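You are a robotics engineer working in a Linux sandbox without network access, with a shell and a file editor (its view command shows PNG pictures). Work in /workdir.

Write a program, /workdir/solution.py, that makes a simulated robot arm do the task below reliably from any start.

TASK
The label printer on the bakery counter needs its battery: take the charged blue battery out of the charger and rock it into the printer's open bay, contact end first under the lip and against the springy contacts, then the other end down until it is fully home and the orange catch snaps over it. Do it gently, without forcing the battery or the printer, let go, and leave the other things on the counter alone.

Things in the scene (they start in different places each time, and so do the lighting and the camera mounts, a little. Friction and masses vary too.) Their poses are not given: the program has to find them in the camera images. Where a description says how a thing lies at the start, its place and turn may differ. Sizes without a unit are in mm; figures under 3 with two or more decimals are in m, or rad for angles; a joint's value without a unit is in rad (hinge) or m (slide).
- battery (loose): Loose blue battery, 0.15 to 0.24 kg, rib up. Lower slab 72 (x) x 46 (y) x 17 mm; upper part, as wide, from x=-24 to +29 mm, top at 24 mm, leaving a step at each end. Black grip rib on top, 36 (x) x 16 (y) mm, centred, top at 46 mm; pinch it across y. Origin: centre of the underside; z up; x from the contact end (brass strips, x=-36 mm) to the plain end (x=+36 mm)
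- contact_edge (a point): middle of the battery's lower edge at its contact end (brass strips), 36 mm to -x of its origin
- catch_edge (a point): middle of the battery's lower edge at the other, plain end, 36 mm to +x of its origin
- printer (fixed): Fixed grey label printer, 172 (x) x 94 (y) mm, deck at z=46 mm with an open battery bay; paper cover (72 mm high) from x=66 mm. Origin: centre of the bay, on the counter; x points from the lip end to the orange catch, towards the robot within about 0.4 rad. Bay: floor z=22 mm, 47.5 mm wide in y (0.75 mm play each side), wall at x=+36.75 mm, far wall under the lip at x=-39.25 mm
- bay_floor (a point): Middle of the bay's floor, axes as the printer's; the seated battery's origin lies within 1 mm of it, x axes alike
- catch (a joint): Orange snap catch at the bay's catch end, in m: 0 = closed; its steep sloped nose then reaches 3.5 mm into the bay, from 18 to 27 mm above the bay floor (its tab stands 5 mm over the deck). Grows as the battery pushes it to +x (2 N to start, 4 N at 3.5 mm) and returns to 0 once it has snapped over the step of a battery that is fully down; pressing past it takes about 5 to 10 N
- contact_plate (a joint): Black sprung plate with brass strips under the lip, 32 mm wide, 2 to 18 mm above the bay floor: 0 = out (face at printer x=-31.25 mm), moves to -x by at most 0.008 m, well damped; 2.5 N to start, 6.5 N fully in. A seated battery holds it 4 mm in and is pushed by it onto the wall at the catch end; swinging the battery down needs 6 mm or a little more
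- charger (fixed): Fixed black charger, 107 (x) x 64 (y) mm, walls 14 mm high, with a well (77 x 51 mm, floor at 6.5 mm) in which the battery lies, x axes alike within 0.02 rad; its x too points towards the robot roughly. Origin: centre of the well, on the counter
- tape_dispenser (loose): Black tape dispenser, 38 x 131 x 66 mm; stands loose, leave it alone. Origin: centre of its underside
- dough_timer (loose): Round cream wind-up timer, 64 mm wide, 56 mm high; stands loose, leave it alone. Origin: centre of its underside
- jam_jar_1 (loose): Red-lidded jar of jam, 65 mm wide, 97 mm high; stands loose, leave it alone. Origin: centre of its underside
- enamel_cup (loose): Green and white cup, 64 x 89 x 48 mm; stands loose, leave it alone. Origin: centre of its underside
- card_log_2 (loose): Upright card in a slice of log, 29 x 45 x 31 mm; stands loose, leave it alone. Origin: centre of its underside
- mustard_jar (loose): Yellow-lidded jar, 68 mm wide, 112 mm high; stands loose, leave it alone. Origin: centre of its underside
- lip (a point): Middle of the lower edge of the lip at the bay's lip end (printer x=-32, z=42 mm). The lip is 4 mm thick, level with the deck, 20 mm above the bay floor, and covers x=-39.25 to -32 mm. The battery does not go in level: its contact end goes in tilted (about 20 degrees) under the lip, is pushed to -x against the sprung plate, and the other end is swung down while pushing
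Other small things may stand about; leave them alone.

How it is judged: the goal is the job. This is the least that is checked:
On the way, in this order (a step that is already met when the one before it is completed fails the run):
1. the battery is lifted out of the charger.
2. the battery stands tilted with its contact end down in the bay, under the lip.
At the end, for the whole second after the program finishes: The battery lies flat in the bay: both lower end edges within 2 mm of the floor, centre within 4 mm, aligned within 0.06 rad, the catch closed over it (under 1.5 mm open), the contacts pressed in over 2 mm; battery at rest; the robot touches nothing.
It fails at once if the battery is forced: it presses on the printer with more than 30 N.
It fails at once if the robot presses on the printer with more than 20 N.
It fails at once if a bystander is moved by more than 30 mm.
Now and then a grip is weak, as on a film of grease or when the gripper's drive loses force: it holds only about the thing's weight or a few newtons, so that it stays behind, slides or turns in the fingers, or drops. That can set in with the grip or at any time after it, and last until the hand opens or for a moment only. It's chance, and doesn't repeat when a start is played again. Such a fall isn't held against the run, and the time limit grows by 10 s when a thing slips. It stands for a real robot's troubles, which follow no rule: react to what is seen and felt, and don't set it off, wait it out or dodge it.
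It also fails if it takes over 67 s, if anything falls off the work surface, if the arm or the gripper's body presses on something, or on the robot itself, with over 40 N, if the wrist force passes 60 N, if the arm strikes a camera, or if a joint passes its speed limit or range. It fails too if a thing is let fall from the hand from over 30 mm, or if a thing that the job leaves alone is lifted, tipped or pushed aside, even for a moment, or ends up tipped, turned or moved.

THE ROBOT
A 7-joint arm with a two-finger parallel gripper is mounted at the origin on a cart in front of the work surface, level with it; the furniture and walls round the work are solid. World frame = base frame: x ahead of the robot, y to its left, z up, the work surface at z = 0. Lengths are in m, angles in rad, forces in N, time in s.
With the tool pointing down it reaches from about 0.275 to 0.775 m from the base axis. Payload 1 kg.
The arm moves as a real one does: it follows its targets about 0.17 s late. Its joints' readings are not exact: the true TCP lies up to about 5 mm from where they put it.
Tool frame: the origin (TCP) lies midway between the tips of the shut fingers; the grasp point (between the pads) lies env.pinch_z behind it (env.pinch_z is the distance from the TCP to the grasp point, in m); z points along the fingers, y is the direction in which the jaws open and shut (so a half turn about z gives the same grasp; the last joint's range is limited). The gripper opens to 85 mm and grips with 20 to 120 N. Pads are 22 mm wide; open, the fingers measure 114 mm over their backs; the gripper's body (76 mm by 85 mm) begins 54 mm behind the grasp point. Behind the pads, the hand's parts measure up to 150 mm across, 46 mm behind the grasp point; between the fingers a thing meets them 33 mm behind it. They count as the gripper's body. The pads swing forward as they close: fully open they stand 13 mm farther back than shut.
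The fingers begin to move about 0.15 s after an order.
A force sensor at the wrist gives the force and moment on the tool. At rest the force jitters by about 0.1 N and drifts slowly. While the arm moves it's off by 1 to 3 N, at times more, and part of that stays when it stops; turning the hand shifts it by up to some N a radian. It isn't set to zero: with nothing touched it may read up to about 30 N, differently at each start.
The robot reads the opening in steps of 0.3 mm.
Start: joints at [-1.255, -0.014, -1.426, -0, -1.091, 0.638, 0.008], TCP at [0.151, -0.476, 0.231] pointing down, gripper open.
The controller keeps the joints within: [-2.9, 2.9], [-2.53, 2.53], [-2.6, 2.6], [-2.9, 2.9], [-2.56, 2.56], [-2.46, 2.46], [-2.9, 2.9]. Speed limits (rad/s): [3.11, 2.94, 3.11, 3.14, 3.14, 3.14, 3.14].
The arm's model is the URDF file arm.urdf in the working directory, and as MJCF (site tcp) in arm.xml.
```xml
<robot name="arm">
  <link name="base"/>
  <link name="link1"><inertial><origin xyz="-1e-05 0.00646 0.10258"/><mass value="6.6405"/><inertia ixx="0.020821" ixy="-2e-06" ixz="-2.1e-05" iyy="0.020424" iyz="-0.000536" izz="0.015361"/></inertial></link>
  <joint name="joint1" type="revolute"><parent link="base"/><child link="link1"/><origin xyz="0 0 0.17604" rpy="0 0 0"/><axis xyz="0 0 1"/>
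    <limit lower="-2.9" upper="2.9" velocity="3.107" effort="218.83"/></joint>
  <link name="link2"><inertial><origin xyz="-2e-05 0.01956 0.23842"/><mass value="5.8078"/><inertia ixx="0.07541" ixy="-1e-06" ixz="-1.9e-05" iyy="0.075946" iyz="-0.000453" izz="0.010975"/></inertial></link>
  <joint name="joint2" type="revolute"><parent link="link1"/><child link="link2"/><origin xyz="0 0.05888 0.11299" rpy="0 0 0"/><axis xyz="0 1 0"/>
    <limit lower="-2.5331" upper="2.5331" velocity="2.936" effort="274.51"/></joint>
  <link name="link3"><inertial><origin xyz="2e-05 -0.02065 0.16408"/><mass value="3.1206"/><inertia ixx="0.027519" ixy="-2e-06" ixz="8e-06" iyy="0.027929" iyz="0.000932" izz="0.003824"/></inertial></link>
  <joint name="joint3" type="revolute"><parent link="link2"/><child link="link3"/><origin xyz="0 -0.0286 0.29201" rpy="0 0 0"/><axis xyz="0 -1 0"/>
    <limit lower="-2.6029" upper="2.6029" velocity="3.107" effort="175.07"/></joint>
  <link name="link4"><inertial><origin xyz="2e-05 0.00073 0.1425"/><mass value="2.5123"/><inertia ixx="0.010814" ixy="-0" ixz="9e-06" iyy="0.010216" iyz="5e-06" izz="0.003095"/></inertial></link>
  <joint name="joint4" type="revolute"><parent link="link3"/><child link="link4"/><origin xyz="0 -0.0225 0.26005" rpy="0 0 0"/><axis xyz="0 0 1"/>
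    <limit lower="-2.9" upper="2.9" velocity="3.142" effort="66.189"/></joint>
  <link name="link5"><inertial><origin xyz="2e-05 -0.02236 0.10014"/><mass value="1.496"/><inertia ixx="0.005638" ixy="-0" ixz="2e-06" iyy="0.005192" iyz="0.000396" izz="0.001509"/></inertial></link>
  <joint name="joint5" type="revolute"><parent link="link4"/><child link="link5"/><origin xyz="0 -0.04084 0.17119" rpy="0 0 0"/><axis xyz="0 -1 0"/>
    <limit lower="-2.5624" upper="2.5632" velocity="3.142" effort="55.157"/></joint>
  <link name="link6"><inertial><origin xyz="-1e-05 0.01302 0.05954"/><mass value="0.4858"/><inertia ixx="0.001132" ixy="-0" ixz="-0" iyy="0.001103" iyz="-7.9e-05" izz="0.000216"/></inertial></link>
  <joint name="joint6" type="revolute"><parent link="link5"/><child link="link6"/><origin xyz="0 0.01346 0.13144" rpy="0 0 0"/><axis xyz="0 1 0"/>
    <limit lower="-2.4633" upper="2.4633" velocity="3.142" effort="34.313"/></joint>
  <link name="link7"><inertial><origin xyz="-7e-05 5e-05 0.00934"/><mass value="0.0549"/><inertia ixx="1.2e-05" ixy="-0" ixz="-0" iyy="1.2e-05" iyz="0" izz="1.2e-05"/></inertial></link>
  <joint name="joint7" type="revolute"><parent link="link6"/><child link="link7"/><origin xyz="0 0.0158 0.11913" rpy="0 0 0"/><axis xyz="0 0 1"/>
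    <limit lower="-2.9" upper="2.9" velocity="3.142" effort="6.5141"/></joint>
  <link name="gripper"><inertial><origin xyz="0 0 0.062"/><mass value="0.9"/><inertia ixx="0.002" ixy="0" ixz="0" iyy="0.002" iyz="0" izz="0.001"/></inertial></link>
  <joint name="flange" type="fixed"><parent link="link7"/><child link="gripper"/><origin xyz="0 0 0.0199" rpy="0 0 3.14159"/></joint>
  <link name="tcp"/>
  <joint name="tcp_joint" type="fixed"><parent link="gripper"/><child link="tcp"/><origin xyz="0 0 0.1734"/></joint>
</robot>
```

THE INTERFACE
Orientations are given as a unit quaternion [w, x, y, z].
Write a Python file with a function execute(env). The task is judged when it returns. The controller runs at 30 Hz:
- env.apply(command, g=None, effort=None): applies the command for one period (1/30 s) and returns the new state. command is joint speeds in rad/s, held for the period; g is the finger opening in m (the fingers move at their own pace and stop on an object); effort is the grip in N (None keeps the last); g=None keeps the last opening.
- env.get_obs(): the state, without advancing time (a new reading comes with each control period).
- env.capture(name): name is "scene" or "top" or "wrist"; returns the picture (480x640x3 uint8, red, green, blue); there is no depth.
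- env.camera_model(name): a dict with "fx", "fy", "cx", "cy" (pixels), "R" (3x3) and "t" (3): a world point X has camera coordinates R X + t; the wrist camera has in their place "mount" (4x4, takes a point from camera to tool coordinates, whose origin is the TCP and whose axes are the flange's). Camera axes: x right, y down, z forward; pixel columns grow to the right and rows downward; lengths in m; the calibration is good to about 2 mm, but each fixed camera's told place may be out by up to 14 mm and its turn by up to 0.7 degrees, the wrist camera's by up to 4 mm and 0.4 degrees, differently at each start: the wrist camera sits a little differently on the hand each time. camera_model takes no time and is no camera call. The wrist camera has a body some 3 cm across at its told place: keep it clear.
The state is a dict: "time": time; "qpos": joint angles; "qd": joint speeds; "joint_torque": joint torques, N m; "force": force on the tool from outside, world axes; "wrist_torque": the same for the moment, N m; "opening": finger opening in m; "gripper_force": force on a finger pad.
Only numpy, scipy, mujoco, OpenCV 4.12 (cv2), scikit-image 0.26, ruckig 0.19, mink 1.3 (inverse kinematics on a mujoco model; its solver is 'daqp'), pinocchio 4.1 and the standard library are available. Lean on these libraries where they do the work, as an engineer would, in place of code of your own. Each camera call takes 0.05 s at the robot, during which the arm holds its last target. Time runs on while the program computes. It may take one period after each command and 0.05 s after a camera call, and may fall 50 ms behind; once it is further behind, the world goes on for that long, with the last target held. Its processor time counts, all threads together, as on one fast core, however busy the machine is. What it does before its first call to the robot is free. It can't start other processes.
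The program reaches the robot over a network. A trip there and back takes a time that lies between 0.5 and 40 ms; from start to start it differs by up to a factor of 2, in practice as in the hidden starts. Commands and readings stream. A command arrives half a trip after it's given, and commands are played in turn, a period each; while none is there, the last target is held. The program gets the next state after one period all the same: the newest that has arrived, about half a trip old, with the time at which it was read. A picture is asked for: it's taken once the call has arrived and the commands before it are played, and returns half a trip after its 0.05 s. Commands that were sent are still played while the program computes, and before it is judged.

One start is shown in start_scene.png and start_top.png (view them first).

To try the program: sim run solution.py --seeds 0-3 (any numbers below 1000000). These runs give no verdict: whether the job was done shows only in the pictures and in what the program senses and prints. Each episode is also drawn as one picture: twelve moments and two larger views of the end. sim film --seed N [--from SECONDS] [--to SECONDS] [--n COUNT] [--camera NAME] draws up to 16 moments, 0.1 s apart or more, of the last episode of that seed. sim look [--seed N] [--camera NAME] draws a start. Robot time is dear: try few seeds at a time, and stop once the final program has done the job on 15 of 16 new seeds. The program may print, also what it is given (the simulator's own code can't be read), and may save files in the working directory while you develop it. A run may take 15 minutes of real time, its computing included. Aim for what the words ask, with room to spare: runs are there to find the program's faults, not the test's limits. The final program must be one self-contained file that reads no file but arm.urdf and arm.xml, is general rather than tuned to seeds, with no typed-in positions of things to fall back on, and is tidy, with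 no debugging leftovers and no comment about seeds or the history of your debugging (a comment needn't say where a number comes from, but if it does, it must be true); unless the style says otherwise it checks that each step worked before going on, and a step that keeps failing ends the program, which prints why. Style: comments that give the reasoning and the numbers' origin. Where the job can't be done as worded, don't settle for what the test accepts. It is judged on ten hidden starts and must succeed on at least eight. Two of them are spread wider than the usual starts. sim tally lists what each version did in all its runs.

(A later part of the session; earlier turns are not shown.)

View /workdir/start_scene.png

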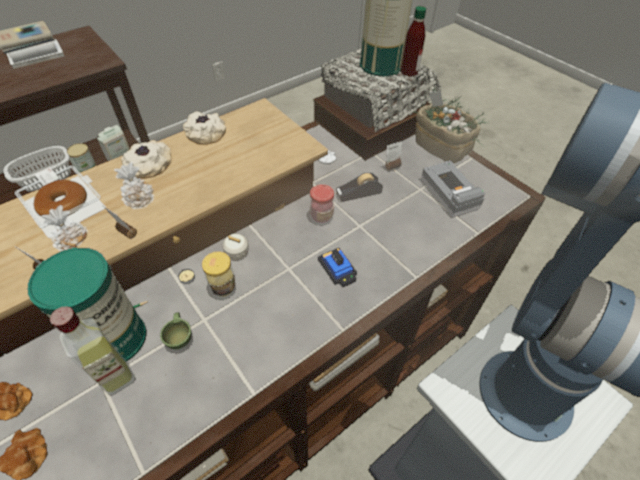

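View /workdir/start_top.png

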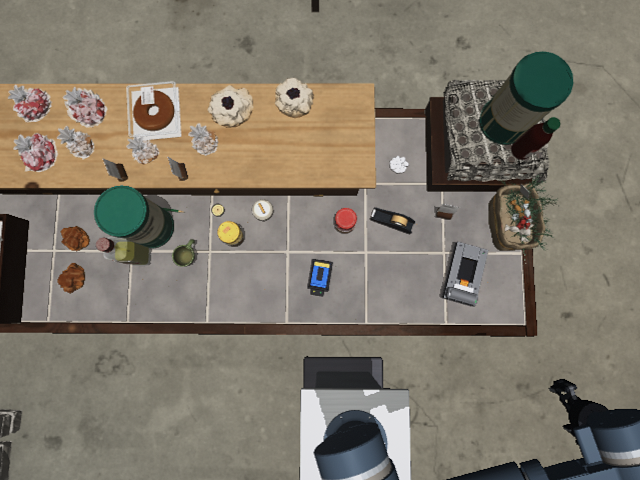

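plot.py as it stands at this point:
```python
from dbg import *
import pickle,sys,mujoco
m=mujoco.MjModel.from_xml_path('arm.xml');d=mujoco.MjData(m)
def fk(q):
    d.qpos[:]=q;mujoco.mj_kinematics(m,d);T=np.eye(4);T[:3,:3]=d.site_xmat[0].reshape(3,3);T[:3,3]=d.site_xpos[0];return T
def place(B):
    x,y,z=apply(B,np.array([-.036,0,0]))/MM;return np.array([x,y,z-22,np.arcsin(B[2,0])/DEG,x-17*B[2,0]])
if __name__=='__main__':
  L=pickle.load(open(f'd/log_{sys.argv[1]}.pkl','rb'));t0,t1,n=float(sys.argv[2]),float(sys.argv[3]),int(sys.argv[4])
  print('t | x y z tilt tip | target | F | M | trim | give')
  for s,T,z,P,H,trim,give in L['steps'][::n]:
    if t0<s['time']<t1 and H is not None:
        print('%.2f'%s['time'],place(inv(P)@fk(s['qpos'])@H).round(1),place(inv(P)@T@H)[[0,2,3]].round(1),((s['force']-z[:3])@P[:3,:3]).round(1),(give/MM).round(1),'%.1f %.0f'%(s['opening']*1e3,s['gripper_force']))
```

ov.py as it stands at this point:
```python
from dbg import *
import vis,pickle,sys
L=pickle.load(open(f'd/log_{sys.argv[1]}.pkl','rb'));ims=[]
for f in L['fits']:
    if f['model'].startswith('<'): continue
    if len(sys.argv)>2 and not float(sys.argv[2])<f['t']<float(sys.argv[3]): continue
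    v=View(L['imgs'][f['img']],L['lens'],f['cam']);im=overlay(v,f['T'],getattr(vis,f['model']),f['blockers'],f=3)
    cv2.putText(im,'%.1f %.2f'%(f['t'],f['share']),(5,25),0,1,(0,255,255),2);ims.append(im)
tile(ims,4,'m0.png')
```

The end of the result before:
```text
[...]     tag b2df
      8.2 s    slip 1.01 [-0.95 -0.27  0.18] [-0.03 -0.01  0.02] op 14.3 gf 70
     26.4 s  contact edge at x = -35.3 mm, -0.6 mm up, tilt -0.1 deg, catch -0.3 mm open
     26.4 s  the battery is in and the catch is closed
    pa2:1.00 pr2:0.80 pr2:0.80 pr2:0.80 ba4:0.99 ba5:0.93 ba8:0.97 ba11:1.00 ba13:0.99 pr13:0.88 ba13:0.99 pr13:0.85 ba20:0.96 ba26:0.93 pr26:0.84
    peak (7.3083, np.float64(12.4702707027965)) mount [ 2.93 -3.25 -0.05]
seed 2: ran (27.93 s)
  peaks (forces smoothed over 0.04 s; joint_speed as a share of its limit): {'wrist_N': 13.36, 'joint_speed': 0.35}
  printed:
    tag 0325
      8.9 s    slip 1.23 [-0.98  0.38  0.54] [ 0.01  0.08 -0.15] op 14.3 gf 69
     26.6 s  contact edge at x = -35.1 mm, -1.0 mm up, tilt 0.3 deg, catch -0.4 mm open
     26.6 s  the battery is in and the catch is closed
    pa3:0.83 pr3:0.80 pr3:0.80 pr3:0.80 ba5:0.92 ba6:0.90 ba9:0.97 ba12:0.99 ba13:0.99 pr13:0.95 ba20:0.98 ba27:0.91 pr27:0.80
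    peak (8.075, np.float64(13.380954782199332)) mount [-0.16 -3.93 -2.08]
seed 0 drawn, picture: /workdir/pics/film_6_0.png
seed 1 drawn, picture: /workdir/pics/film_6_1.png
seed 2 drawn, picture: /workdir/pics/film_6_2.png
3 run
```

```bash
cd /workdir; python plot.py b2df 13.3 25 4; python plot.py 0325 14 25 5; python - <<'E'
from plot import *
for tag in ('b2df','0325','bc4c'):
  L=pickle.load(open(f'd/log_{tag}.pkl','rb'))
  f=[f for f in L['fits'] if f['model']=='battery_marks'][1];B=f['T']
  for s,T,z,P,H,qc,give in L['steps'][::2]:
    if f['t']+.7<s['time']<f['t']+2.6: print('%.2f'%s['time'],show(inv(B)@fk(s['qpos']))[:3],show(inv(B)@T)[:3],(s['force']-z)@B[:3,:3],s['opening'],round(s['gripper_force']))
E
python ov.py 0325
```

View /workdir/pics/film_6_2.png

View /workdir/m0.png

```text
t | x y z tilt tip | target | F | M | trim | give
13.38 [-10.4   0.3  38.4  26.9 -18.1] [-10.3  37.2  27. ] [-0.  -0.1  0. ] [0. 0. 0.] 14.3 70
13.51 [-10.8   0.4  38.1  26.9 -18.5] [-10.6  36.1  27. ] [-0.  -0.1  0.3] [0. 0. 0.] 14.3 70
13.64 [-10.9   0.2  37.   26.9 -18.6] [-11.  35.  27.] [-0.1  0.  -0.3] [0. 0. 0.] 14.3 70
13.78 [-11.1   0.2  35.8  27.  -18.8] [-11.4  33.8  27. ] [-0.3 -0.1 -0.3] [0. 0. 0.] 14.3 70
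13.91 [-11.3   0.2  34.7  27.  -19. ] [-11.8  32.6  27. ] [-0.1 -0.1 -0.4] [0. 0. 0.] 14.3 70
14.04 [-11.8   0.4  33.5  27.  -19.5] [-12.2  31.4  27. ] [-0.1  0.   0.1] [0. 0. 0.] 14.3 70
14.18 [-12.1   0.5  32.2  27.  -19.8] [-12.6  30.3  27. ] [-0.2 -0.1  0.2] [0. 0. 0.] 14.3 70
14.31 [-12.4   0.7  31.2  27.  -20.1] [-12.9  29.3  27. ] [ 0.1 -0.  -0. ] [0. 0. 0.] 14.3 70
14.44 [-13.    0.7  30.3  26.9 -20.7] [-13.2  28.4  27. ] [ 0.3 -0.3 -0.4] [0. 0. 0.] 14.3 70
14.57 [-13.6   0.7  29.5  26.9 -21.3] [-13.5  27.6  27. ] [ 0.1 -0.3 -0.2] [0. 0. 0.] 14.3 70
14.71 [-13.9   0.7  28.8  26.9 -21.6] [-13.7  26.9  27. ] [-0.1 -0.2 -0.2] [0. 0. 0.] 14.3 70
14.84 [-14.3   0.7  28.1  26.9 -22. ] [-13.9  26.3  27. ] [-0.1 -0.2  0.1] [0. 0. 0.] 14.3 70
14.97 [-14.7   0.6  27.5  26.9 -22.4] [-14.1  25.7  27. ] [ 0.1 -0.1  0. ] [0. 0. 0.] 14.3 70
15.11 [-14.7   0.5  26.6  26.9 -22.4] [-14.3  25.   27. ] [0.3 0.3 0. ] [0. 0. 0.] 14.3 70
15.24 [-14.7   0.3  25.8  26.9 -22.4] [-14.5  24.4  27. ] [ 0.   0.  -0.2] [0. 0. 0.] 14.3 70
15.38 [-15.    0.3  25.2  26.9 -22.7] [-14.7  23.8  27. ] [ 0.   0.3 -0.2] [0. 0. 0.] 14.3 70
15.51 [-15.1   0.4  24.6  26.9 -22.8] [-15.   23.1  27. ] [-0.   0.  -0.1] [0. 0. 0.] 14.3 70
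15.64 [-15.3   0.3  23.9  26.9 -23. ] [-15.2  22.5  27. ] [ 0.3  0.1 -0.4] [0. 0. 0.] 14.3 70
15.78 [-15.5   0.4  23.2  26.9 -23.2] [-15.4  21.9  27. ] [ 0.1 -0.1 -0.5] [0. 0. 0.] 14.3 70
15.91 [-15.7   0.4  22.6  26.9 -23.4] [-15.6  21.1  27. ] [ 0.3 -0.3 -0.3] [0. 0. 0.] 14.3 70
16.04 [-16.    0.4  21.9  26.9 -23.7] [-16.   20.1  27. ] [ 0.6 -0.  -0.3] [0. 0. 0.] 14.3 70
16.18 [-16.3   0.4  20.9  26.9 -24. ] [-16.4  18.7  27. ] [ 0.5 -0.1  0. ] [0. 0. 0.] 14.3 70
16.31 [-16.7   0.5  19.6  27.  -24.4] [-17.1  16.7  27. ] [ 0.1 -0.2 -0. ] [0. 0. 0.] 14.3 70
16.44 [-17.3   0.5  17.7  27.  -25. ] [-17.9  14.4  27. ] [ 0.2 -0.   0.1] [0. 0. 0.] 14.3 70
16.57 [-18.    0.5  15.5  27.  -25.7] [-18.6  12.1  27. ] [-0.  -0.2 -0. ] [0. 0. 0.] 14.3 70
16.71 [-18.7   0.5  13.2  27.  -26.4] [-19.4   9.9  27. ] [ 0.3 -0.   0.1] [0. 0. 0.] 14.3 70
16.84 [-19.6   0.3  11.   26.9 -27.3] [-20.1   7.6  27. ] [-0.  -0.  -0.2] [0. 0. 0.] 14.3 70
16.98 [-20.4   0.4   8.7  26.9 -28.1] [-20.8   5.5  27. ] [0.3 0.1 0. ] [0. 0. 0.] 14.3 70
17.11 [-21.    0.4   6.6  27.  -28.7] [-21.4   3.9  27. ] [ 0.1 -0.  -0. ] [0. 0. 0.] 14.3 70
17.24 [-21.5   0.4   5.   27.  -29.2] [-21.7   2.9  27. ] [-0.  -0.2 -0.2] [0. 0. 0.] 14.3 70
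17.38 [-22.1   0.3   3.8  26.9 -29.8] [-21.9   2.2  27. ] [ 0.   0.1 -0.4] [0. 0. 0.] 14.3 70
17.51 [-22.4   0.3   3.1  26.9 -30.1] [-22.5   1.9  26.9] [ 0.1 -0.  -0.4] [0. 0. 0.] 14.3 70
17.64 [-23.1   0.3   2.6  26.8 -30.7] [-23.4   1.8  26.6] [ 0.1 -0.1 -0.1] [0. 0. 0.] 14.3 70
17.77 [-23.2  -0.6   1.3  26.7 -30.9] [-24.2   1.7  26.3] [ 1.4 -0.2  0.3] [0. 0. 0.] 14.3 70
17.91 [-23.4  -0.7   0.7  26.5 -31. ] [-25.    1.6  26.1] [ 2.4 -0.4 -0.3] [0. 0. 0.] 14.3 70
18.04 [-24.2  -0.4   1.3  26.2 -31.7] [-25.8   1.5  25.8] [ 3.3 -0.7 -0.8] [0. 0. 0.] 14.3 70
18.18 [-25.3  -0.    1.8  25.9 -32.7] [-26.6   1.4  25.6] [ 3.7 -0.3 -0.7] [0. 0. 0.] 14.3 70
18.31 [-26.2   0.    1.8  25.6 -33.6] [-27.3   1.3  25.3] [ 4.1 -0.4 -1. ] [0. 0. 0.] 14.3 70
18.44 [-27.    0.1   1.8  25.4 -34.3] [-28.    1.2  25.1] [ 4.6 -1.  -0.3] [0. 0. 0.] 14.3 70
18.57 [-27.8   0.1   1.8  25.2 -35. ] [-28.7   1.1  24.9] [ 5.  -1.2 -0.6] [0. 0. 0.] 14.3 70
18.71 [-28.5   0.1   1.7  25.  -35.7] [-29.3   1.   24.7] [ 5.2 -0.9 -0.1] [0. 0. 0.] 14.3 70
18.84 [-29.1   0.1   1.6  24.8 -36.2] [-29.9   0.9  24.5] [ 5.3 -1.3  0.1] [0. 0. 0.] 14.3 70
18.98 [-29.6   0.1   1.6  24.6 -36.7] [-30.5   0.8  24.3] [ 5.5 -1.   0.5] [0. 0. 0.] 14.3 70
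19.11 [-30.1   0.1   1.6  24.4 -37.2] [-31.1   0.8  24.2] [ 5.9 -0.9  0.6] [0. 0. 0.] 14.3 70
19.24 [-30.6   0.2   1.5  24.2 -37.6] [-31.6   0.7  24. ] [ 5.9 -1.   0.9] [0. 0. 0.] 14.3 70
19.38 [-30.9   0.2   1.5  24.1 -37.9] [-31.6   0.7  24. ] [ 6.2 -0.6  0.6] [0. 0. 0.] 14.3 70
19.51 [-31.    0.2   1.4  24.1 -38. ] [-31.6   0.7  24. ] [ 6.2 -0.6  0.7] [0. 0. 0.] 14.3 70
19.64 [-31.    0.2   1.4  24.1 -38. ] [-31.6   0.7  24. ] [ 6.4 -0.5  0.6] [0. 0. 0.] 14.3 70
19.82 [-31.1   0.2   1.4  24.  -38. ] [-31.6   0.7  24. ] [ 6.4 -0.6  0.6] [0. 0. 0.] 14.3 70
19.96 [-31.5   0.4   1.7  23.9 -38.4] [-31.9   0.7  22.9] [ 6.4 -0.7  1.3] [0. 0. 0.] 14.3 70
20.09 [-32.    0.4   1.4  23.1 -38.6] [-32.2   0.7  21.9] [ 6.1 -0.8  0.9] [0. 0. 0.] 14.3 70
20.23 [-31.9   0.4   1.4  22.1 -38.3] [-32.4   0.7  21.1] [ 5.7 -0.9  0.3] [0. 0. 0.] 14.3 70
20.36 [-32.    0.4   1.4  21.3 -38.1] [-32.6   0.7  20.4] [ 6.  -0.9 -0.6] [0. 0. 0.] 14.3 70
20.49 [-32.1   0.4   1.3  20.6 -38.1] [-32.8   0.7  19.7] [ 5.6 -0.5 -0.8] [0. 0. 0.] 14.3 70
20.62 [-32.4   0.4   1.2  19.9 -38.2] [-33.    0.7  19. ] [ 5.9  0.1 -0.8] [0. 0. 0.] 14.3 70
20.76 [-32.6   0.3   1.2  19.2 -38.2] [-33.1   0.7  18.4] [ 6.  -0.2 -0.8] [0. 0. 0.] 14.3 70
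20.89 [-32.7   0.4   1.2  18.6 -38.1] [-33.3   0.7  17.7] [ 5.7 -0.2 -1. ] [0. 0. 0.] 14.3 70
21.02 [-33.3   0.5   1.3  17.8 -38.5] [-33.5   0.7  17. ] [ 4.5 -0.7  0.1] [0. 0. 0.] 14.3 70
21.16 [-34.1   0.7   1.6  17.1 -39. ] [-33.8   0.7  16.1] [ 3.9 -0.6  0.6] [0. 0. 0.] 14.3 70
21.29 [-34.5   0.7   1.6  16.2 -39.2] [-34.1   0.7  14.9] [ 3.5 -1.   1. ] [0. 0. 0.] 14.3 70
21.43 [-34.8   0.6   1.6  15.1 -39.3] [-34.5   0.7  13.6] [ 3.2 -0.8  1.9] [0. 0. 0.] 14.3 70
21.56 [-35.3   0.6   1.8  13.8 -39.3] [-34.9   0.7  12.3] [ 3.2 -1.2  3.6] [0. 0. 0.] 14.3 70
21.69 [-35.5   0.6   1.6  12.5 -39.1] [-35.3   0.7  11. ] [ 3.1 -1.5  3.6] [0. 0. 0.] 14.3 70
21.82 [-35.8   0.7   1.6  11.2 -39.1] [-35.6   0.7   9.7] [ 2.9 -1.5  3.8] [0. 0. 0.] 14.3 70
21.96 [-36.    0.6   1.5   9.9 -38.9] [-35.6   0.7   8.4] [ 3.2 -1.2  2.9] [0. 0. 0.] 14.3 70
22.09 [-36.1   0.6   1.4   8.7 -38.7] [-35.7   0.7   7.2] [ 2.3 -1.1  3.1] [0. 0. 0.] 14.3 70
22.23 [-36.2   0.6   1.4   7.4 -38.4] [-35.8   0.7   5.9] [ 2.1 -0.6  2.8] [0. 0. 0.] 14.3 70
22.36 [-36.2   0.6   1.4   6.1 -38. ] [-35.8   0.7   4.8] [ 2.1 -0.7  2.7] [0. 0. 0.] 14.3 70
22.49 [-36.2   0.6   1.4   5.  -37.7] [-35.9   0.7   3.9] [ 1.9 -0.5  2.8] [0. 0. 0.] 14.3 70
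22.62 [-36.2   0.6   1.4   4.1 -37.4] [-35.9   0.7   3.2] [ 1.9 -0.8  2.5] [0. 0. 0.] 14.3 70
22.76 [-36.3   0.6   1.4   3.3 -37.3] [-36.    0.7   2.7] [ 1.4 -0.5  2.5] [0. 0. 0.] 14.3 70
22.89 [-36.4   0.6   1.4   2.8 -37.2] [-36.1   0.7   2.3] [ 1.1 -0.7  2.2] [0. 0. 0.] 14.3 70
23.02 [-36.5   0.6   1.4   2.3 -37.2] [-36.2   0.7   1.8] [ 1.5 -0.7  2.5] [0. 0. 0.] 14.3 70
23.16 [-36.6   0.6   1.4   1.9 -37.1] [-36.2   0.7   1.4] [ 1.3 -0.4  2.5] [0. 0. 0.] 14.3 70
23.29 [-36.6   0.6   1.4   1.5 -37. ] [-36.3   0.7   1.1] [ 1.1 -0.3  2.3] [0. 0. 0.] 14.3 70
23.43 [-36.6   0.6   1.4   1.1 -37. ] [-36.4   0.7   0.8] [ 1.1 -0.3  2.1] [0. 0. 0.] 14.3 70
23.56 [-36.7   0.6   1.4   0.8 -36.9] [-36.5   0.7   0.5] [ 1.2 -0.4  2.1] [0. 0. 0.] 14.3 70
23.69 [-36.8   0.6   1.4   0.5 -36.9] [-36.6   0.7   0.2] [ 1.  -0.2  1.9] [0. 0. 0.] 14.3 70
23.82 [-36.5   0.5   1.2   0.2 -36.6] [-36.7   0.7  -0.1] [2.2 0.6 1.4] [0. 0. 0.] 14.3 70
23.96 [-36.6   0.5   1.2  -0.1 -36.6] [-36.8   0.7  -0.5] [2.7 0.3 1.1] [0. 0. 0.] 14.3 70
24.09 [-36.8   0.5   1.2  -0.4 -36.6] [-36.8   0.7  -0.8] [3.4 0.3 1.1] [0. 0. 0.] 14.3 70
24.23 [-36.9   0.5   1.3  -0.7 -36.7] [-36.9   0.7  -1.1] [ 4.1 -0.1  3. ] [0. 0. 0.] 14.3 70
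24.36 [-37.1   0.5   1.5  -1.  -36.8] [-37.    0.7  -1.4] [ 4.2 -0.4  4.3] [0. 0. 0.] 14.3 71
24.49 [-37.3   0.5   1.8  -1.4 -36.9] [-37.1   0.7  -1.7] [ 4.5 -1.4  7.1] [0. 0. 0.] 14.3 71
t | x y z tilt tip | target | F | M | trim | give
14.06 [-12.3   0.   33.   26.9 -20. ] [-12.3  31.   27. ] [-0.2 -0.  -0.1] [0. 0. 0.] 14.3 69
14.22 [-12.7   0.   31.4  27.  -20.4] [-12.8  29.7  27. ] [-0.1 -0.2 -0.2] [0. 0. 0.] 14.3 69
14.39 [-13.   -0.1  30.1  27.  -20.7] [-13.2  28.5  27. ] [-0.1 -0.1  0. ] [0. 0. 0.] 14.3 69
14.56 [-13.3  -0.3  28.9  27.  -21. ] [-13.5  27.6  27. ] [-0.  -0.3 -0.1] [0. 0. 0.] 14.3 69
14.72 [-13.6  -0.4  28.   27.  -21.3] [-13.8  26.7  27. ] [-0.1 -0.2  0. ] [0. 0. 0.] 14.3 69
14.89 [-13.8  -0.5  27.1  27.  -21.5] [-14.  26.  27.] [ 0.1 -0.3 -0. ] [0. 0. 0.] 14.3 69
15.06 [-14.1  -0.4  26.3  27.  -21.8] [-14.3  25.2  27. ] [ 0.2 -0.2  0.1] [0. 0. 0.] 14.3 69
15.22 [-14.5  -0.2  25.5  27.  -22.2] [-14.5  24.4  27. ] [ 0.2 -0.2 -0. ] [0. 0. 0.] 14.3 69
15.39 [-14.9  -0.2  24.8  27.  -22.6] [-14.8  23.6  27. ] [ 0.2 -0.2  0.2] [0. 0. 0.] 14.3 69
15.56 [-15.5  -0.4  24.4  26.9 -23.2] [-15.1  22.8  27. ] [ 0.4 -0.2  0.4] [0. 0. 0.] 14.3 69
15.72 [-15.8  -0.5  23.7  26.9 -23.5] [-15.3  22.   27. ] [ 0.2 -0.1  0.2] [0. 0. 0.] 14.3 69
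15.89 [-16.3  -0.3  23.   26.9 -24. ] [-15.6  21.1  27. ] [ 0.3 -0.4  0.2] [0. 0. 0.] 14.3 69
16.06 [-16.8  -0.3  22.1  26.9 -24.5] [-16.1  19.7  27. ] [ 0.4 -0.4  0.5] [0. 0. 0.] 14.3 69
16.23 [-17.2  -0.4  20.6  26.9 -24.9] [-16.8  17.6  27. ] [ 0.  -0.   0.3] [0. 0. 0.] 14.3 69
16.39 [-17.8  -0.4  18.5  26.9 -25.5] [-17.7  14.9  27. ] [-0.1  0.1  0. ] [0. 0. 0.] 14.3 69
16.56 [-18.6  -0.4  15.6  26.9 -26.2] [-18.7  12.   27. ] [-0.1  0.   0.2] [0. 0. 0.] 14.3 69
16.73 [-19.4  -0.4  12.7  26.9 -27.1] [-19.6   9.2  27. ] [ 0.2  0.3 -0.2] [0. 0. 0.] 14.3 69
16.89 [-20.2  -0.4   9.8  26.9 -27.9] [-20.6   6.3  27. ] [0.2 0.4 0.3] [0. 0. 0.] 14.3 69
17.06 [-21.   -0.2   6.8  26.9 -28.7] [-21.3   4.2  27. ] [-0.1 -0.2 -0.2] [0. 0. 0.] 14.3 69
17.23 [-21.5  -0.    4.6  27.  -29.2] [-21.7   2.8  27. ] [ 0.2 -0.3 -0.3] [0. 0. 0.] 14.3 69
17.39 [-21.9  -0.    3.2  27.  -29.6] [-22.   2.  27.] [ 0.2 -0.2 -0. ] [0. 0. 0.] 14.3 69
17.56 [-22.5  -0.2   2.7  26.9 -30.1] [-22.9   1.9  26.7] [ 0.1 -0.4 -0. ] [0. 0. 0.] 14.3 69
17.73 [-23.8   0.1   2.1  26.7 -31.5] [-24.    1.7  26.4] [ 1.  -0.1  0.3] [0. 0. 0.] 14.3 69
17.89 [-24.    0.5   1.1  26.5 -31.6] [-25.    1.6  26.1] [ 1.7 -0.  -0.2] [0. 0. 0.] 14.3 69
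18.06 [-24.4   0.4   1.5  26.2 -31.9] [-26.    1.5  25.7] [ 3.1  0.4 -0.7] [0. 0. 0.] 14.3 69
18.23 [-25.7   0.2   1.8  25.8 -33.1] [-26.9   1.3  25.5] [ 3.4  0.5 -0.6] [0. 0. 0.] 14.3 69
18.39 [-26.8   0.1   1.8  25.5 -34.1] [-27.8   1.2  25.2] [ 4.2  0.7 -0.8] [0. 0. 0.] 14.3 69
18.56 [-27.8   0.    1.7  25.2 -35.1] [-28.7   1.1  24.9] [ 4.7  1.  -0.7] [0. 0. 0.] 14.3 69
18.73 [-28.8   0.    1.7  24.9 -36. ] [-29.5   1.   24.7] [ 4.8  1.3 -0.2] [0. 0. 0.] 14.3 69
18.89 [-29.5  -0.    1.6  24.7 -36.6] [-30.2   0.9  24.4] [5.3 1.2 0.1] [0. 0. 0.] 14.3 69
19.06 [-30.2  -0.    1.6  24.4 -37.2] [-30.9   0.8  24.2] [5.8 1.3 0.4] [0. 0. 0.] 14.3 69
19.23 [-30.8  -0.    1.5  24.2 -37.7] [-31.6   0.7  24. ] [5.9 1.2 0.9] [0. 0. 0.] 14.3 69
19.39 [-31.2   0.    1.5  24.1 -38.1] [-31.6   0.7  24. ] [5.8 1.2 0.9] [0. 0. 0.] 14.3 69
19.56 [-31.3  -0.    1.5  24.  -38.2] [-31.6   0.7  24. ] [5.9 1.2 0.8] [0. 0. 0.] 14.3 69
19.73 [-31.4   0.    1.5  24.  -38.3] [-31.6   0.7  24. ] [5.9 1.4 0.9] [0. 0. 0.] 14.3 69
19.94 [-31.5   0.    1.2  23.9 -38.4] [-31.9   0.7  22.9] [6.2 1.  0.7] [0. 0. 0.] 14.3 69
20.11 [-31.9   0.    1.1  22.8 -38.5] [-32.2   0.7  21.6] [ 6.   1.5 -0.3] [0. 0. 0.] 14.3 69
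20.27 [-31.7   0.1   1.   21.7 -38. ] [-32.5   0.7  20.7] [ 5.9  1.3 -1.5] [0. 0. 0.] 14.3 69
20.44 [-32.3  -0.2   1.1  20.8 -38.4] [-32.7   0.7  19.9] [ 5.8  1.4 -1.2] [0. 0. 0.] 14.3 69
20.61 [-32.5  -0.1   1.   19.9 -38.3] [-33.    0.7  19. ] [ 5.7  1.  -1.6] [0. 0. 0.] 14.3 69
20.77 [-32.6  -0.1   1.   19.1 -38.2] [-33.2   0.7  18.2] [ 5.7  0.8 -1.8] [0. 0. 0.] 14.3 69
20.94 [-32.9  -0.2   1.1  18.2 -38.3] [-33.4   0.7  17.3] [ 5.2  0.9 -0.9] [0. 0. 0.] 14.3 69
21.11 [-33.7  -0.4   1.4  17.3 -38.8] [-33.7   0.7  16.3] [4.7 0.4 0.1] [0. 0. 0.] 14.3 69
21.27 [-34.6  -0.4   1.6  16.1 -39.3] [-34.1   0.7  14.9] [4.4 0.4 0.5] [0. 0. 0.] 14.3 70
21.44 [-35.1  -0.5   1.6  14.7 -39.4] [-34.6   0.7  13.3] [4.1 1.  3.5] [0. 0. 0.] 14.3 70
21.61 [-35.4  -0.5   1.6  13.1 -39.3] [-35.1   0.7  11.7] [4.  0.8 0.7] [0. 0. 0.] 14.3 70
21.77 [-35.8  -0.5   1.5  11.5 -39.2] [-35.5   0.7  10. ] [3.8 0.8 1.3] [0. 0. 0.] 14.3 70
21.94 [-36.1  -0.3   1.4   9.9 -39. ] [-35.6   0.7   8.4] [3.2 1.2 1.1] [0. 0. 0.] 14.3 70
22.11 [-36.2  -0.3   1.3   8.3 -38.6] [-35.7   0.7   6.8] [3.1 0.8 0.4] [0. 0. 0.] 14.3 70
22.27 [-36.2  -0.2   1.2   6.8 -38.2] [-35.8   0.7   5.3] [3.  1.1 0.2] [0. 0. 0.] 14.3 70
22.44 [-36.3  -0.2   1.4   5.2 -37.9] [-35.9   0.7   4.1] [ 2.8  1.8 -0.3] [0. 0. 0.] 14.3 69
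22.61 [-36.3  -0.2   1.4   4.1 -37.5] [-35.9   0.7   3.2] [ 2.4  2.1 -0.4] [0. 0. 0.] 14.3 69
22.77 [-36.4  -0.1   1.3   3.2 -37.3] [-36.    0.7   2.6] [ 2.3  2.3 -0.1] [0. 0. 0.] 14.3 69
22.94 [-36.5  -0.1   1.4   2.6 -37.3] [-36.1   0.7   2. ] [ 2.5  2.3 -0.1] [0. 0. 0.] 14.3 70
23.11 [-36.6  -0.    1.3   2.  -37.2] [-36.2   0.7   1.5] [ 2.4  3.  -0.1] [0. 0. 0.] 14.3 69
23.27 [-36.7  -0.    1.4   1.5 -37.1] [-36.3   0.7   1.1] [ 2.3  3.2 -0.1] [0. 0. 0.] 14.3 70
23.44 [-36.8  -0.    1.3   1.  -37.1] [-36.4   0.7   0.7] [2.3 3.7 0.2] [0. 0. 0.] 14.3 70
23.61 [-36.8  -0.    1.4   0.6 -37. ] [-36.5   0.7   0.3] [2.3 3.7 0.1] [0. 0. 0.] 14.3 70
23.77 [-37.   -0.    1.4   0.3 -37. ] [-36.6   0.7  -0.1] [2.3 4.  0.3] [0.  0.1 0. ] 14.3 70
23.94 [-37.    0.    1.4  -0.1 -37. ] [-36.8   0.7  -0.5] [2.4 4.6 0.8] [0.  0.1 0. ] 14.3 70
24.11 [-36.8   0.1   1.2  -0.5 -36.7] [-36.9   0.7  -0.8] [4.1 3.7 2.3] [0.  0.1 0. ] 14.3 70
24.27 [-36.8   0.1   1.3  -0.8 -36.5] [-37.    0.7  -1.2] [4.3 4.2 2. ] [0.  0.2 0. ] 14.3 70
24.44 [-36.8   0.1   1.3  -1.2 -36.5] [-37.1   0.7  -1.6] [4.6 4.3 1.9] [0.  0.2 0. ] 14.3 70
24.61 [-37.    0.1   1.4  -1.6 -36.5] [-37.2   0.7  -2. ] [4.5 4.4 3. ] [0.  0.2 0. ] 14.3 70
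6.11 [-2.03 -0.75 41.34] [-1.9  -0.05 32.85] [ 0.11 -0.4  -0.4 ] 0.042120000000000005 0
6.17 [-2.18 -0.51 38.1 ] [-1.97 -0.01 30.41] [ 0.39  0.24 -0.23] 0.042120000000000005 0
6.24 [-2.24 -0.32 35.  ] [-2.   -0.   29.56] [ 0.18 -0.14  0.01] 0.042120000000000005 0
6.31 [-2.07 -0.23 32.42] [-2.   0.  29.5] [ 0.2   0.16 -0.68] 0.042120000000000005 0
6.38 [-1.96 -0.13 30.89] [-2.   0.  29.5] [ 0.52  0.02 -0.59] 0.042120000000000005 0
6.44 [-2.15 -0.11 30.36] [-2.   0.  29.5] [ 0.16  0.06 -0.4 ] 0.042120000000000005 0
6.51 [-2.46 -0.13 30.37] [-2.   0.  29.5] [-0.09  0.36 -0.28] 0.042120000000000005 0
6.58 [-2.64 -0.16 30.43] [-2.  -0.  29.5] [ 0.12  0.05 -0.17] 0.042120000000000005 0
6.64 [-2.77 -0.14 30.49] [-2.  -0.  29.5] [ 0.02  0.2  -0.23] 0.042120000000000005 0
6.71 [-2.75 -0.18 30.47] [-2.  -0.  29.5] [ 0.05  0.15 -0.28] 0.035964 0
6.78 [-2.79 -0.14 30.46] [-2.  -0.  29.5] [-0.1   0.18 -0.32] 0.026244 0
6.84 [-2.82 -0.09 30.49] [-2.  -0.  29.5] [0.6  3.48 2.9 ] 0.0162 2
6.91 [-3.19 -0.17 30.67] [-1.97 -0.   30.25] [ 3.18 -0.06 11.8 ] 0.014256000000000001 72
6.97 [-3.2  -0.16 30.68] [-1.97 -0.   30.71] [ 3.38 -0.19 11.89] 0.014256000000000001 72
7.04 [-3.21 -0.16 30.68] [-1.95 -0.   30.94] [ 3.25 -0.25 11.87] 0.014256000000000001 72
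7.11 [-3.2  -0.16 30.68] [-1.95 -0.   31.06] [ 3.17 -0.32 11.96] 0.014256000000000001 72
7.17 [-3.2  -0.18 30.69] [-1.96 -0.   31.14] [ 3.16 -0.24 11.88] 0.014256000000000001 72
7.24 [-3.22 -0.17 30.69] [-1.96 -0.   31.18] [ 3.17 -0.22 11.79] 0.014256000000000001 72
7.31 [-3.21 -0.17 30.69] [-1.96 -0.   31.82] [ 3.17 -0.31 12.06] 0.014256000000000001 72
7.38 [-3.19 -0.17 30.66] [-1.95 -0.   33.85] [ 3.25 -0.31 11.85] 0.014256000000000001 72
7.44 [-3.18 -0.18 30.67] [-1.94 -0.   36.49] [ 3.36 -0.16 11.95] 0.014256000000000001 72
7.51 [-3.07 -0.13 30.7 ] [-1.94 -0.   39.16] [-1.28  0.11  2.04] 0.014256000000000001 70
7.58 [-1.18  0.25 30.82] [-1.93 -0.   41.82] [-0.35  0.15 -1.  ] 0.014256000000000001 70
7.64 [ 0.5   0.66 32.41] [-1.93 -0.   44.36] [-1.82  0.71 -2.75] 0.014256000000000001 70
7.71 [ 0.3   0.73 36.03] [-1.92 -0.   45.88] [ 0.11  0.39 -2.23] 0.014256000000000001 70
7.78 [-0.91  0.57 40.31] [-1.92 -0.   46.16] [ 0.08  0.5  -1.42] 0.014256000000000001 70
7.84 [-2.34  0.36 43.81] [-1.92 -0.   46.16] [ 0.16 -0.33 -1.61] 0.014256000000000001 70
7.91 [-2.89  0.27 45.65] [-1.92 -0.   46.16] [-0.02  0.44 -1.81] 0.014256000000000001 70
6.78 [-2.3   0.23 42.06] [-1.95 -0.03 33.45] [-0.35 -0.52 -0.57] 0.042120000000000005 0
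6.84 [-2.39  0.25 38.78] [-1.98 -0.01 30.76] [-0.47 -0.34 -0.07] 0.042120000000000005 0
6.91 [-2.36  0.31 35.62] [-2.   -0.   29.62] [ 0.29 -0.21 -0.18] 0.042120000000000005 0
6.97 [-2.14  0.35 32.87] [-2.   0.  29.5] [ 0.1   0.11 -0.56] 0.042120000000000005 0
7.04 [-2.    0.35 31.11] [-2.   0.  29.5] [ 0.07 -0.14 -0.5 ] 0.042120000000000005 0
7.11 [-2.09  0.35 30.42] [-2.   0.  29.5] [ 0.03 -0.02 -0.26] 0.042120000000000005 0
7.17 [-2.42  0.42 30.37] [-2.   0.  29.5] [ 0.03 -0.24 -0.24] 0.042120000000000005 0
7.24 [-2.65  0.27 30.46] [-2.   0.  29.5] [ 0.2   0.03 -0.14] 0.042120000000000005 0
7.31 [-2.74  0.25 30.46] [-2.   0.  29.5] [ 0.32 -0.09 -0.08] 0.042120000000000005 0
7.38 [-2.8   0.24 30.5 ] [-2.   0.  29.5] [ 0.37 -0.09 -0.35] 0.035964 0
7.44 [-2.8   0.25 30.5 ] [-2.   0.  29.5] [ 0.34 -0.05 -0.22] 0.026244 0
7.51 [-2.78  0.27 30.49] [-2.   0.  29.5] [ 0.31 -0.08 -0.3 ] 0.0162 0
7.58 [-3.23  0.24 30.73] [-1.92  0.   30.23] [ 3.17  1.35 12.42] 0.014256000000000001 72
7.64 [-3.23  0.25 30.72] [-1.95  0.   30.78] [ 3.33  1.57 12.65] 0.014256000000000001 72
7.71 [-3.2   0.28 30.7 ] [-1.93  0.   31.02] [ 3.58  1.6  12.64] 0.014256000000000001 72
7.78 [-3.22  0.28 30.74] [-1.91  0.   31.14] [ 3.35  1.54 12.64] 0.014256000000000001 72
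7.84 [-3.19  0.25 30.7 ] [-1.92  0.   31.21] [ 3.62  1.71 12.58] 0.014256000000000001 72
7.91 [-3.22  0.26 30.72] [-1.9   0.   31.26] [ 3.48  1.53 12.64] 0.014256000000000001 72
7.97 [-3.22  0.27 30.73] [-1.9  0.  31.9] [ 3.44  1.67 12.75] 0.014256000000000001 72
8.04 [-3.22  0.24 30.74] [-1.91  0.01 33.93] [ 3.41  1.57 12.71] 0.014256000000000001 72
8.11 [-3.21  0.25 30.72] [-1.91  0.01 36.57] [ 3.47  1.59 12.66] 0.014256000000000001 72
8.18 [-3.12  0.2  30.79] [-1.91  0.02 39.24] [-1.12  0.43  1.31] 0.014256000000000001 70
8.24 [-1.28 -0.22 30.87] [-1.92  0.02 41.9 ] [-0.19 -0.16 -1.61] 0.014256000000000001 70
8.31 [-0.61 -0.46 32.65] [-1.92  0.03 44.44] [-2.73 -0.33 -4.05] 0.014256000000000001 69
8.38 [-0.59 -0.55 36.25] [-1.92  0.03 45.96] [-1.8  -0.13 -3.16] 0.014256000000000001 69
8.44 [-0.66 -0.62 40.2 ] [-1.92  0.04 46.24] [-0.6   0.   -2.48] 0.014256000000000001 69
8.51 [-1.6  -0.54 43.45] [-1.92  0.04 46.24] [-0.18  0.07 -2.34] 0.014256000000000001 69
8.57 [-2.38 -0.44 45.36] [-1.92  0.04 46.24] [-0.23  0.13 -2.69] 0.014256000000000001 69
6.97 [-2.5  -0.27 41.  ] [-1.99 -0.07 32.45] [0.38 0.02 0.22] 0.042120000000000005 0
7.03 [-2.43 -0.03 37.76] [-2.   -0.02 30.2 ] [ 0.18  0.68 -0.09] 0.042120000000000005 0
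7.10 [-2.3   0.06 34.66] [-2.   -0.   29.53] [-0.07 -0.28  0.27] 0.042120000000000005 0
7.17 [-2.11  0.02 32.19] [-2.   0.  29.5] [-0.19 -0.3   0.51] 0.042120000000000005 0
7.23 [-2.02 -0.01 30.78] [-2.   0.  29.5] [-0.27 -0.28 -0.23] 0.042120000000000005 0
7.30 [-2.14  0.13 30.33] [-2.   0.  29.5] [-0.1   0.1  -0.21] 0.042120000000000005 0
7.37 [-2.34  0.3  30.38] [-2.   0.  29.5] [-0.1   0.05 -0.09] 0.042120000000000005 0
7.43 [-2.41  0.38 30.42] [-2.  -0.  29.5] [-0.04  0.17 -0.04] 0.042120000000000005 0
7.50 [-2.5   0.41 30.46] [-2.  -0.  29.5] [-0.03  0.3  -0.07] 0.042120000000000005 0
7.57 [-2.48  0.46 30.45] [-2.  -0.  29.5] [-0.13  0.22 -0.15] 0.035964 0
7.63 [-2.52  0.45 30.46] [-2.  -0.  29.5] [-0.12  0.23 -0.08] 0.026244 0
7.70 [-2.58  0.5  30.51] [-2.  -0.  29.5] [0.58 3.25 1.38] 0.0162 1
7.77 [-2.79  0.74 30.66] [-2.    0.   30.04] [ 1.33 -1.14  8.57] 0.014256000000000001 71
7.83 [-2.77  0.73 30.62] [-2.   -0.   30.52] [ 1.29 -1.31  8.85] 0.014256000000000001 71
7.90 [-2.78  0.7  30.63] [-2.   -0.   30.74] [ 1.25 -1.34  8.66] 0.014256000000000001 71
7.97 [-2.79  0.74 30.64] [-2.    0.   30.85] [ 1.27 -1.25  8.69] 0.014256000000000001 71
8.03 [-2.77  0.75 30.62] [-2.    0.   30.92] [ 1.35 -1.22  8.72] 0.014256000000000001 71
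8.10 [-2.81  0.74 30.66] [-2.   -0.   30.96] [ 1.03 -1.33  8.81] 0.014256000000000001 71
8.17 [-2.78  0.73 30.61] [-2.  -0.  31.6] [ 1.24 -1.28  8.75] 0.014256000000000001 71
8.23 [-2.79  0.74 30.63] [-2.   -0.01 33.63] [ 1.12 -1.23  8.8 ] 0.014256000000000001 71
8.30 [-2.79  0.72 30.64] [-2.01 -0.02 36.27] [ 1.11 -1.22  8.63] 0.014256000000000001 71
8.37 [-2.78  0.73 30.63] [-2.01 -0.03 38.94] [ 0.77 -0.89  8.42] 0.014256000000000001 71
8.43 [-2.52  0.48 30.77] [-2.01 -0.04 41.6 ] [-0.36  0.94 -1.14] 0.014256000000000001 70
8.50 [-1.   -1.2  31.21] [-2.01 -0.04 44.14] [-4.09  0.4  -3.29] 0.014256000000000001 69
8.57 [-1.01 -1.38 33.9 ] [-2.01 -0.05 45.65] [-3.11  0.29 -3.02] 0.014256000000000001 69
8.63 [-1.2  -1.6  37.95] [-2.01 -0.05 45.94] [ 0.19  0.64 -2.23] 0.014256000000000001 70
8.70 [-1.8  -1.32 41.76] [-2.01 -0.05 45.94] [ 0.45  0.15 -1.16] 0.014256000000000001 70
8.77 [-2.7  -0.6  44.49] [-2.01 -0.05 45.94] [-0.47  0.44 -1.6 ] 0.014256000000000001 70
Traceback (most recent call last):
  File "/workdir/ov.py", line 7, in <module>
    v=View(L['imgs'][f['img']],L['lens'],f['cam']);im=overlay(v,f['T'],getattr(vis,f['model']),f['blockers'],f=3)
                                                                       ~~~~~~~^^^^^^^^^^^^^^^^
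AttributeError: module 'vis' has no attribute 'pad_marks'. Did you mean: 'pad_parts'?
```

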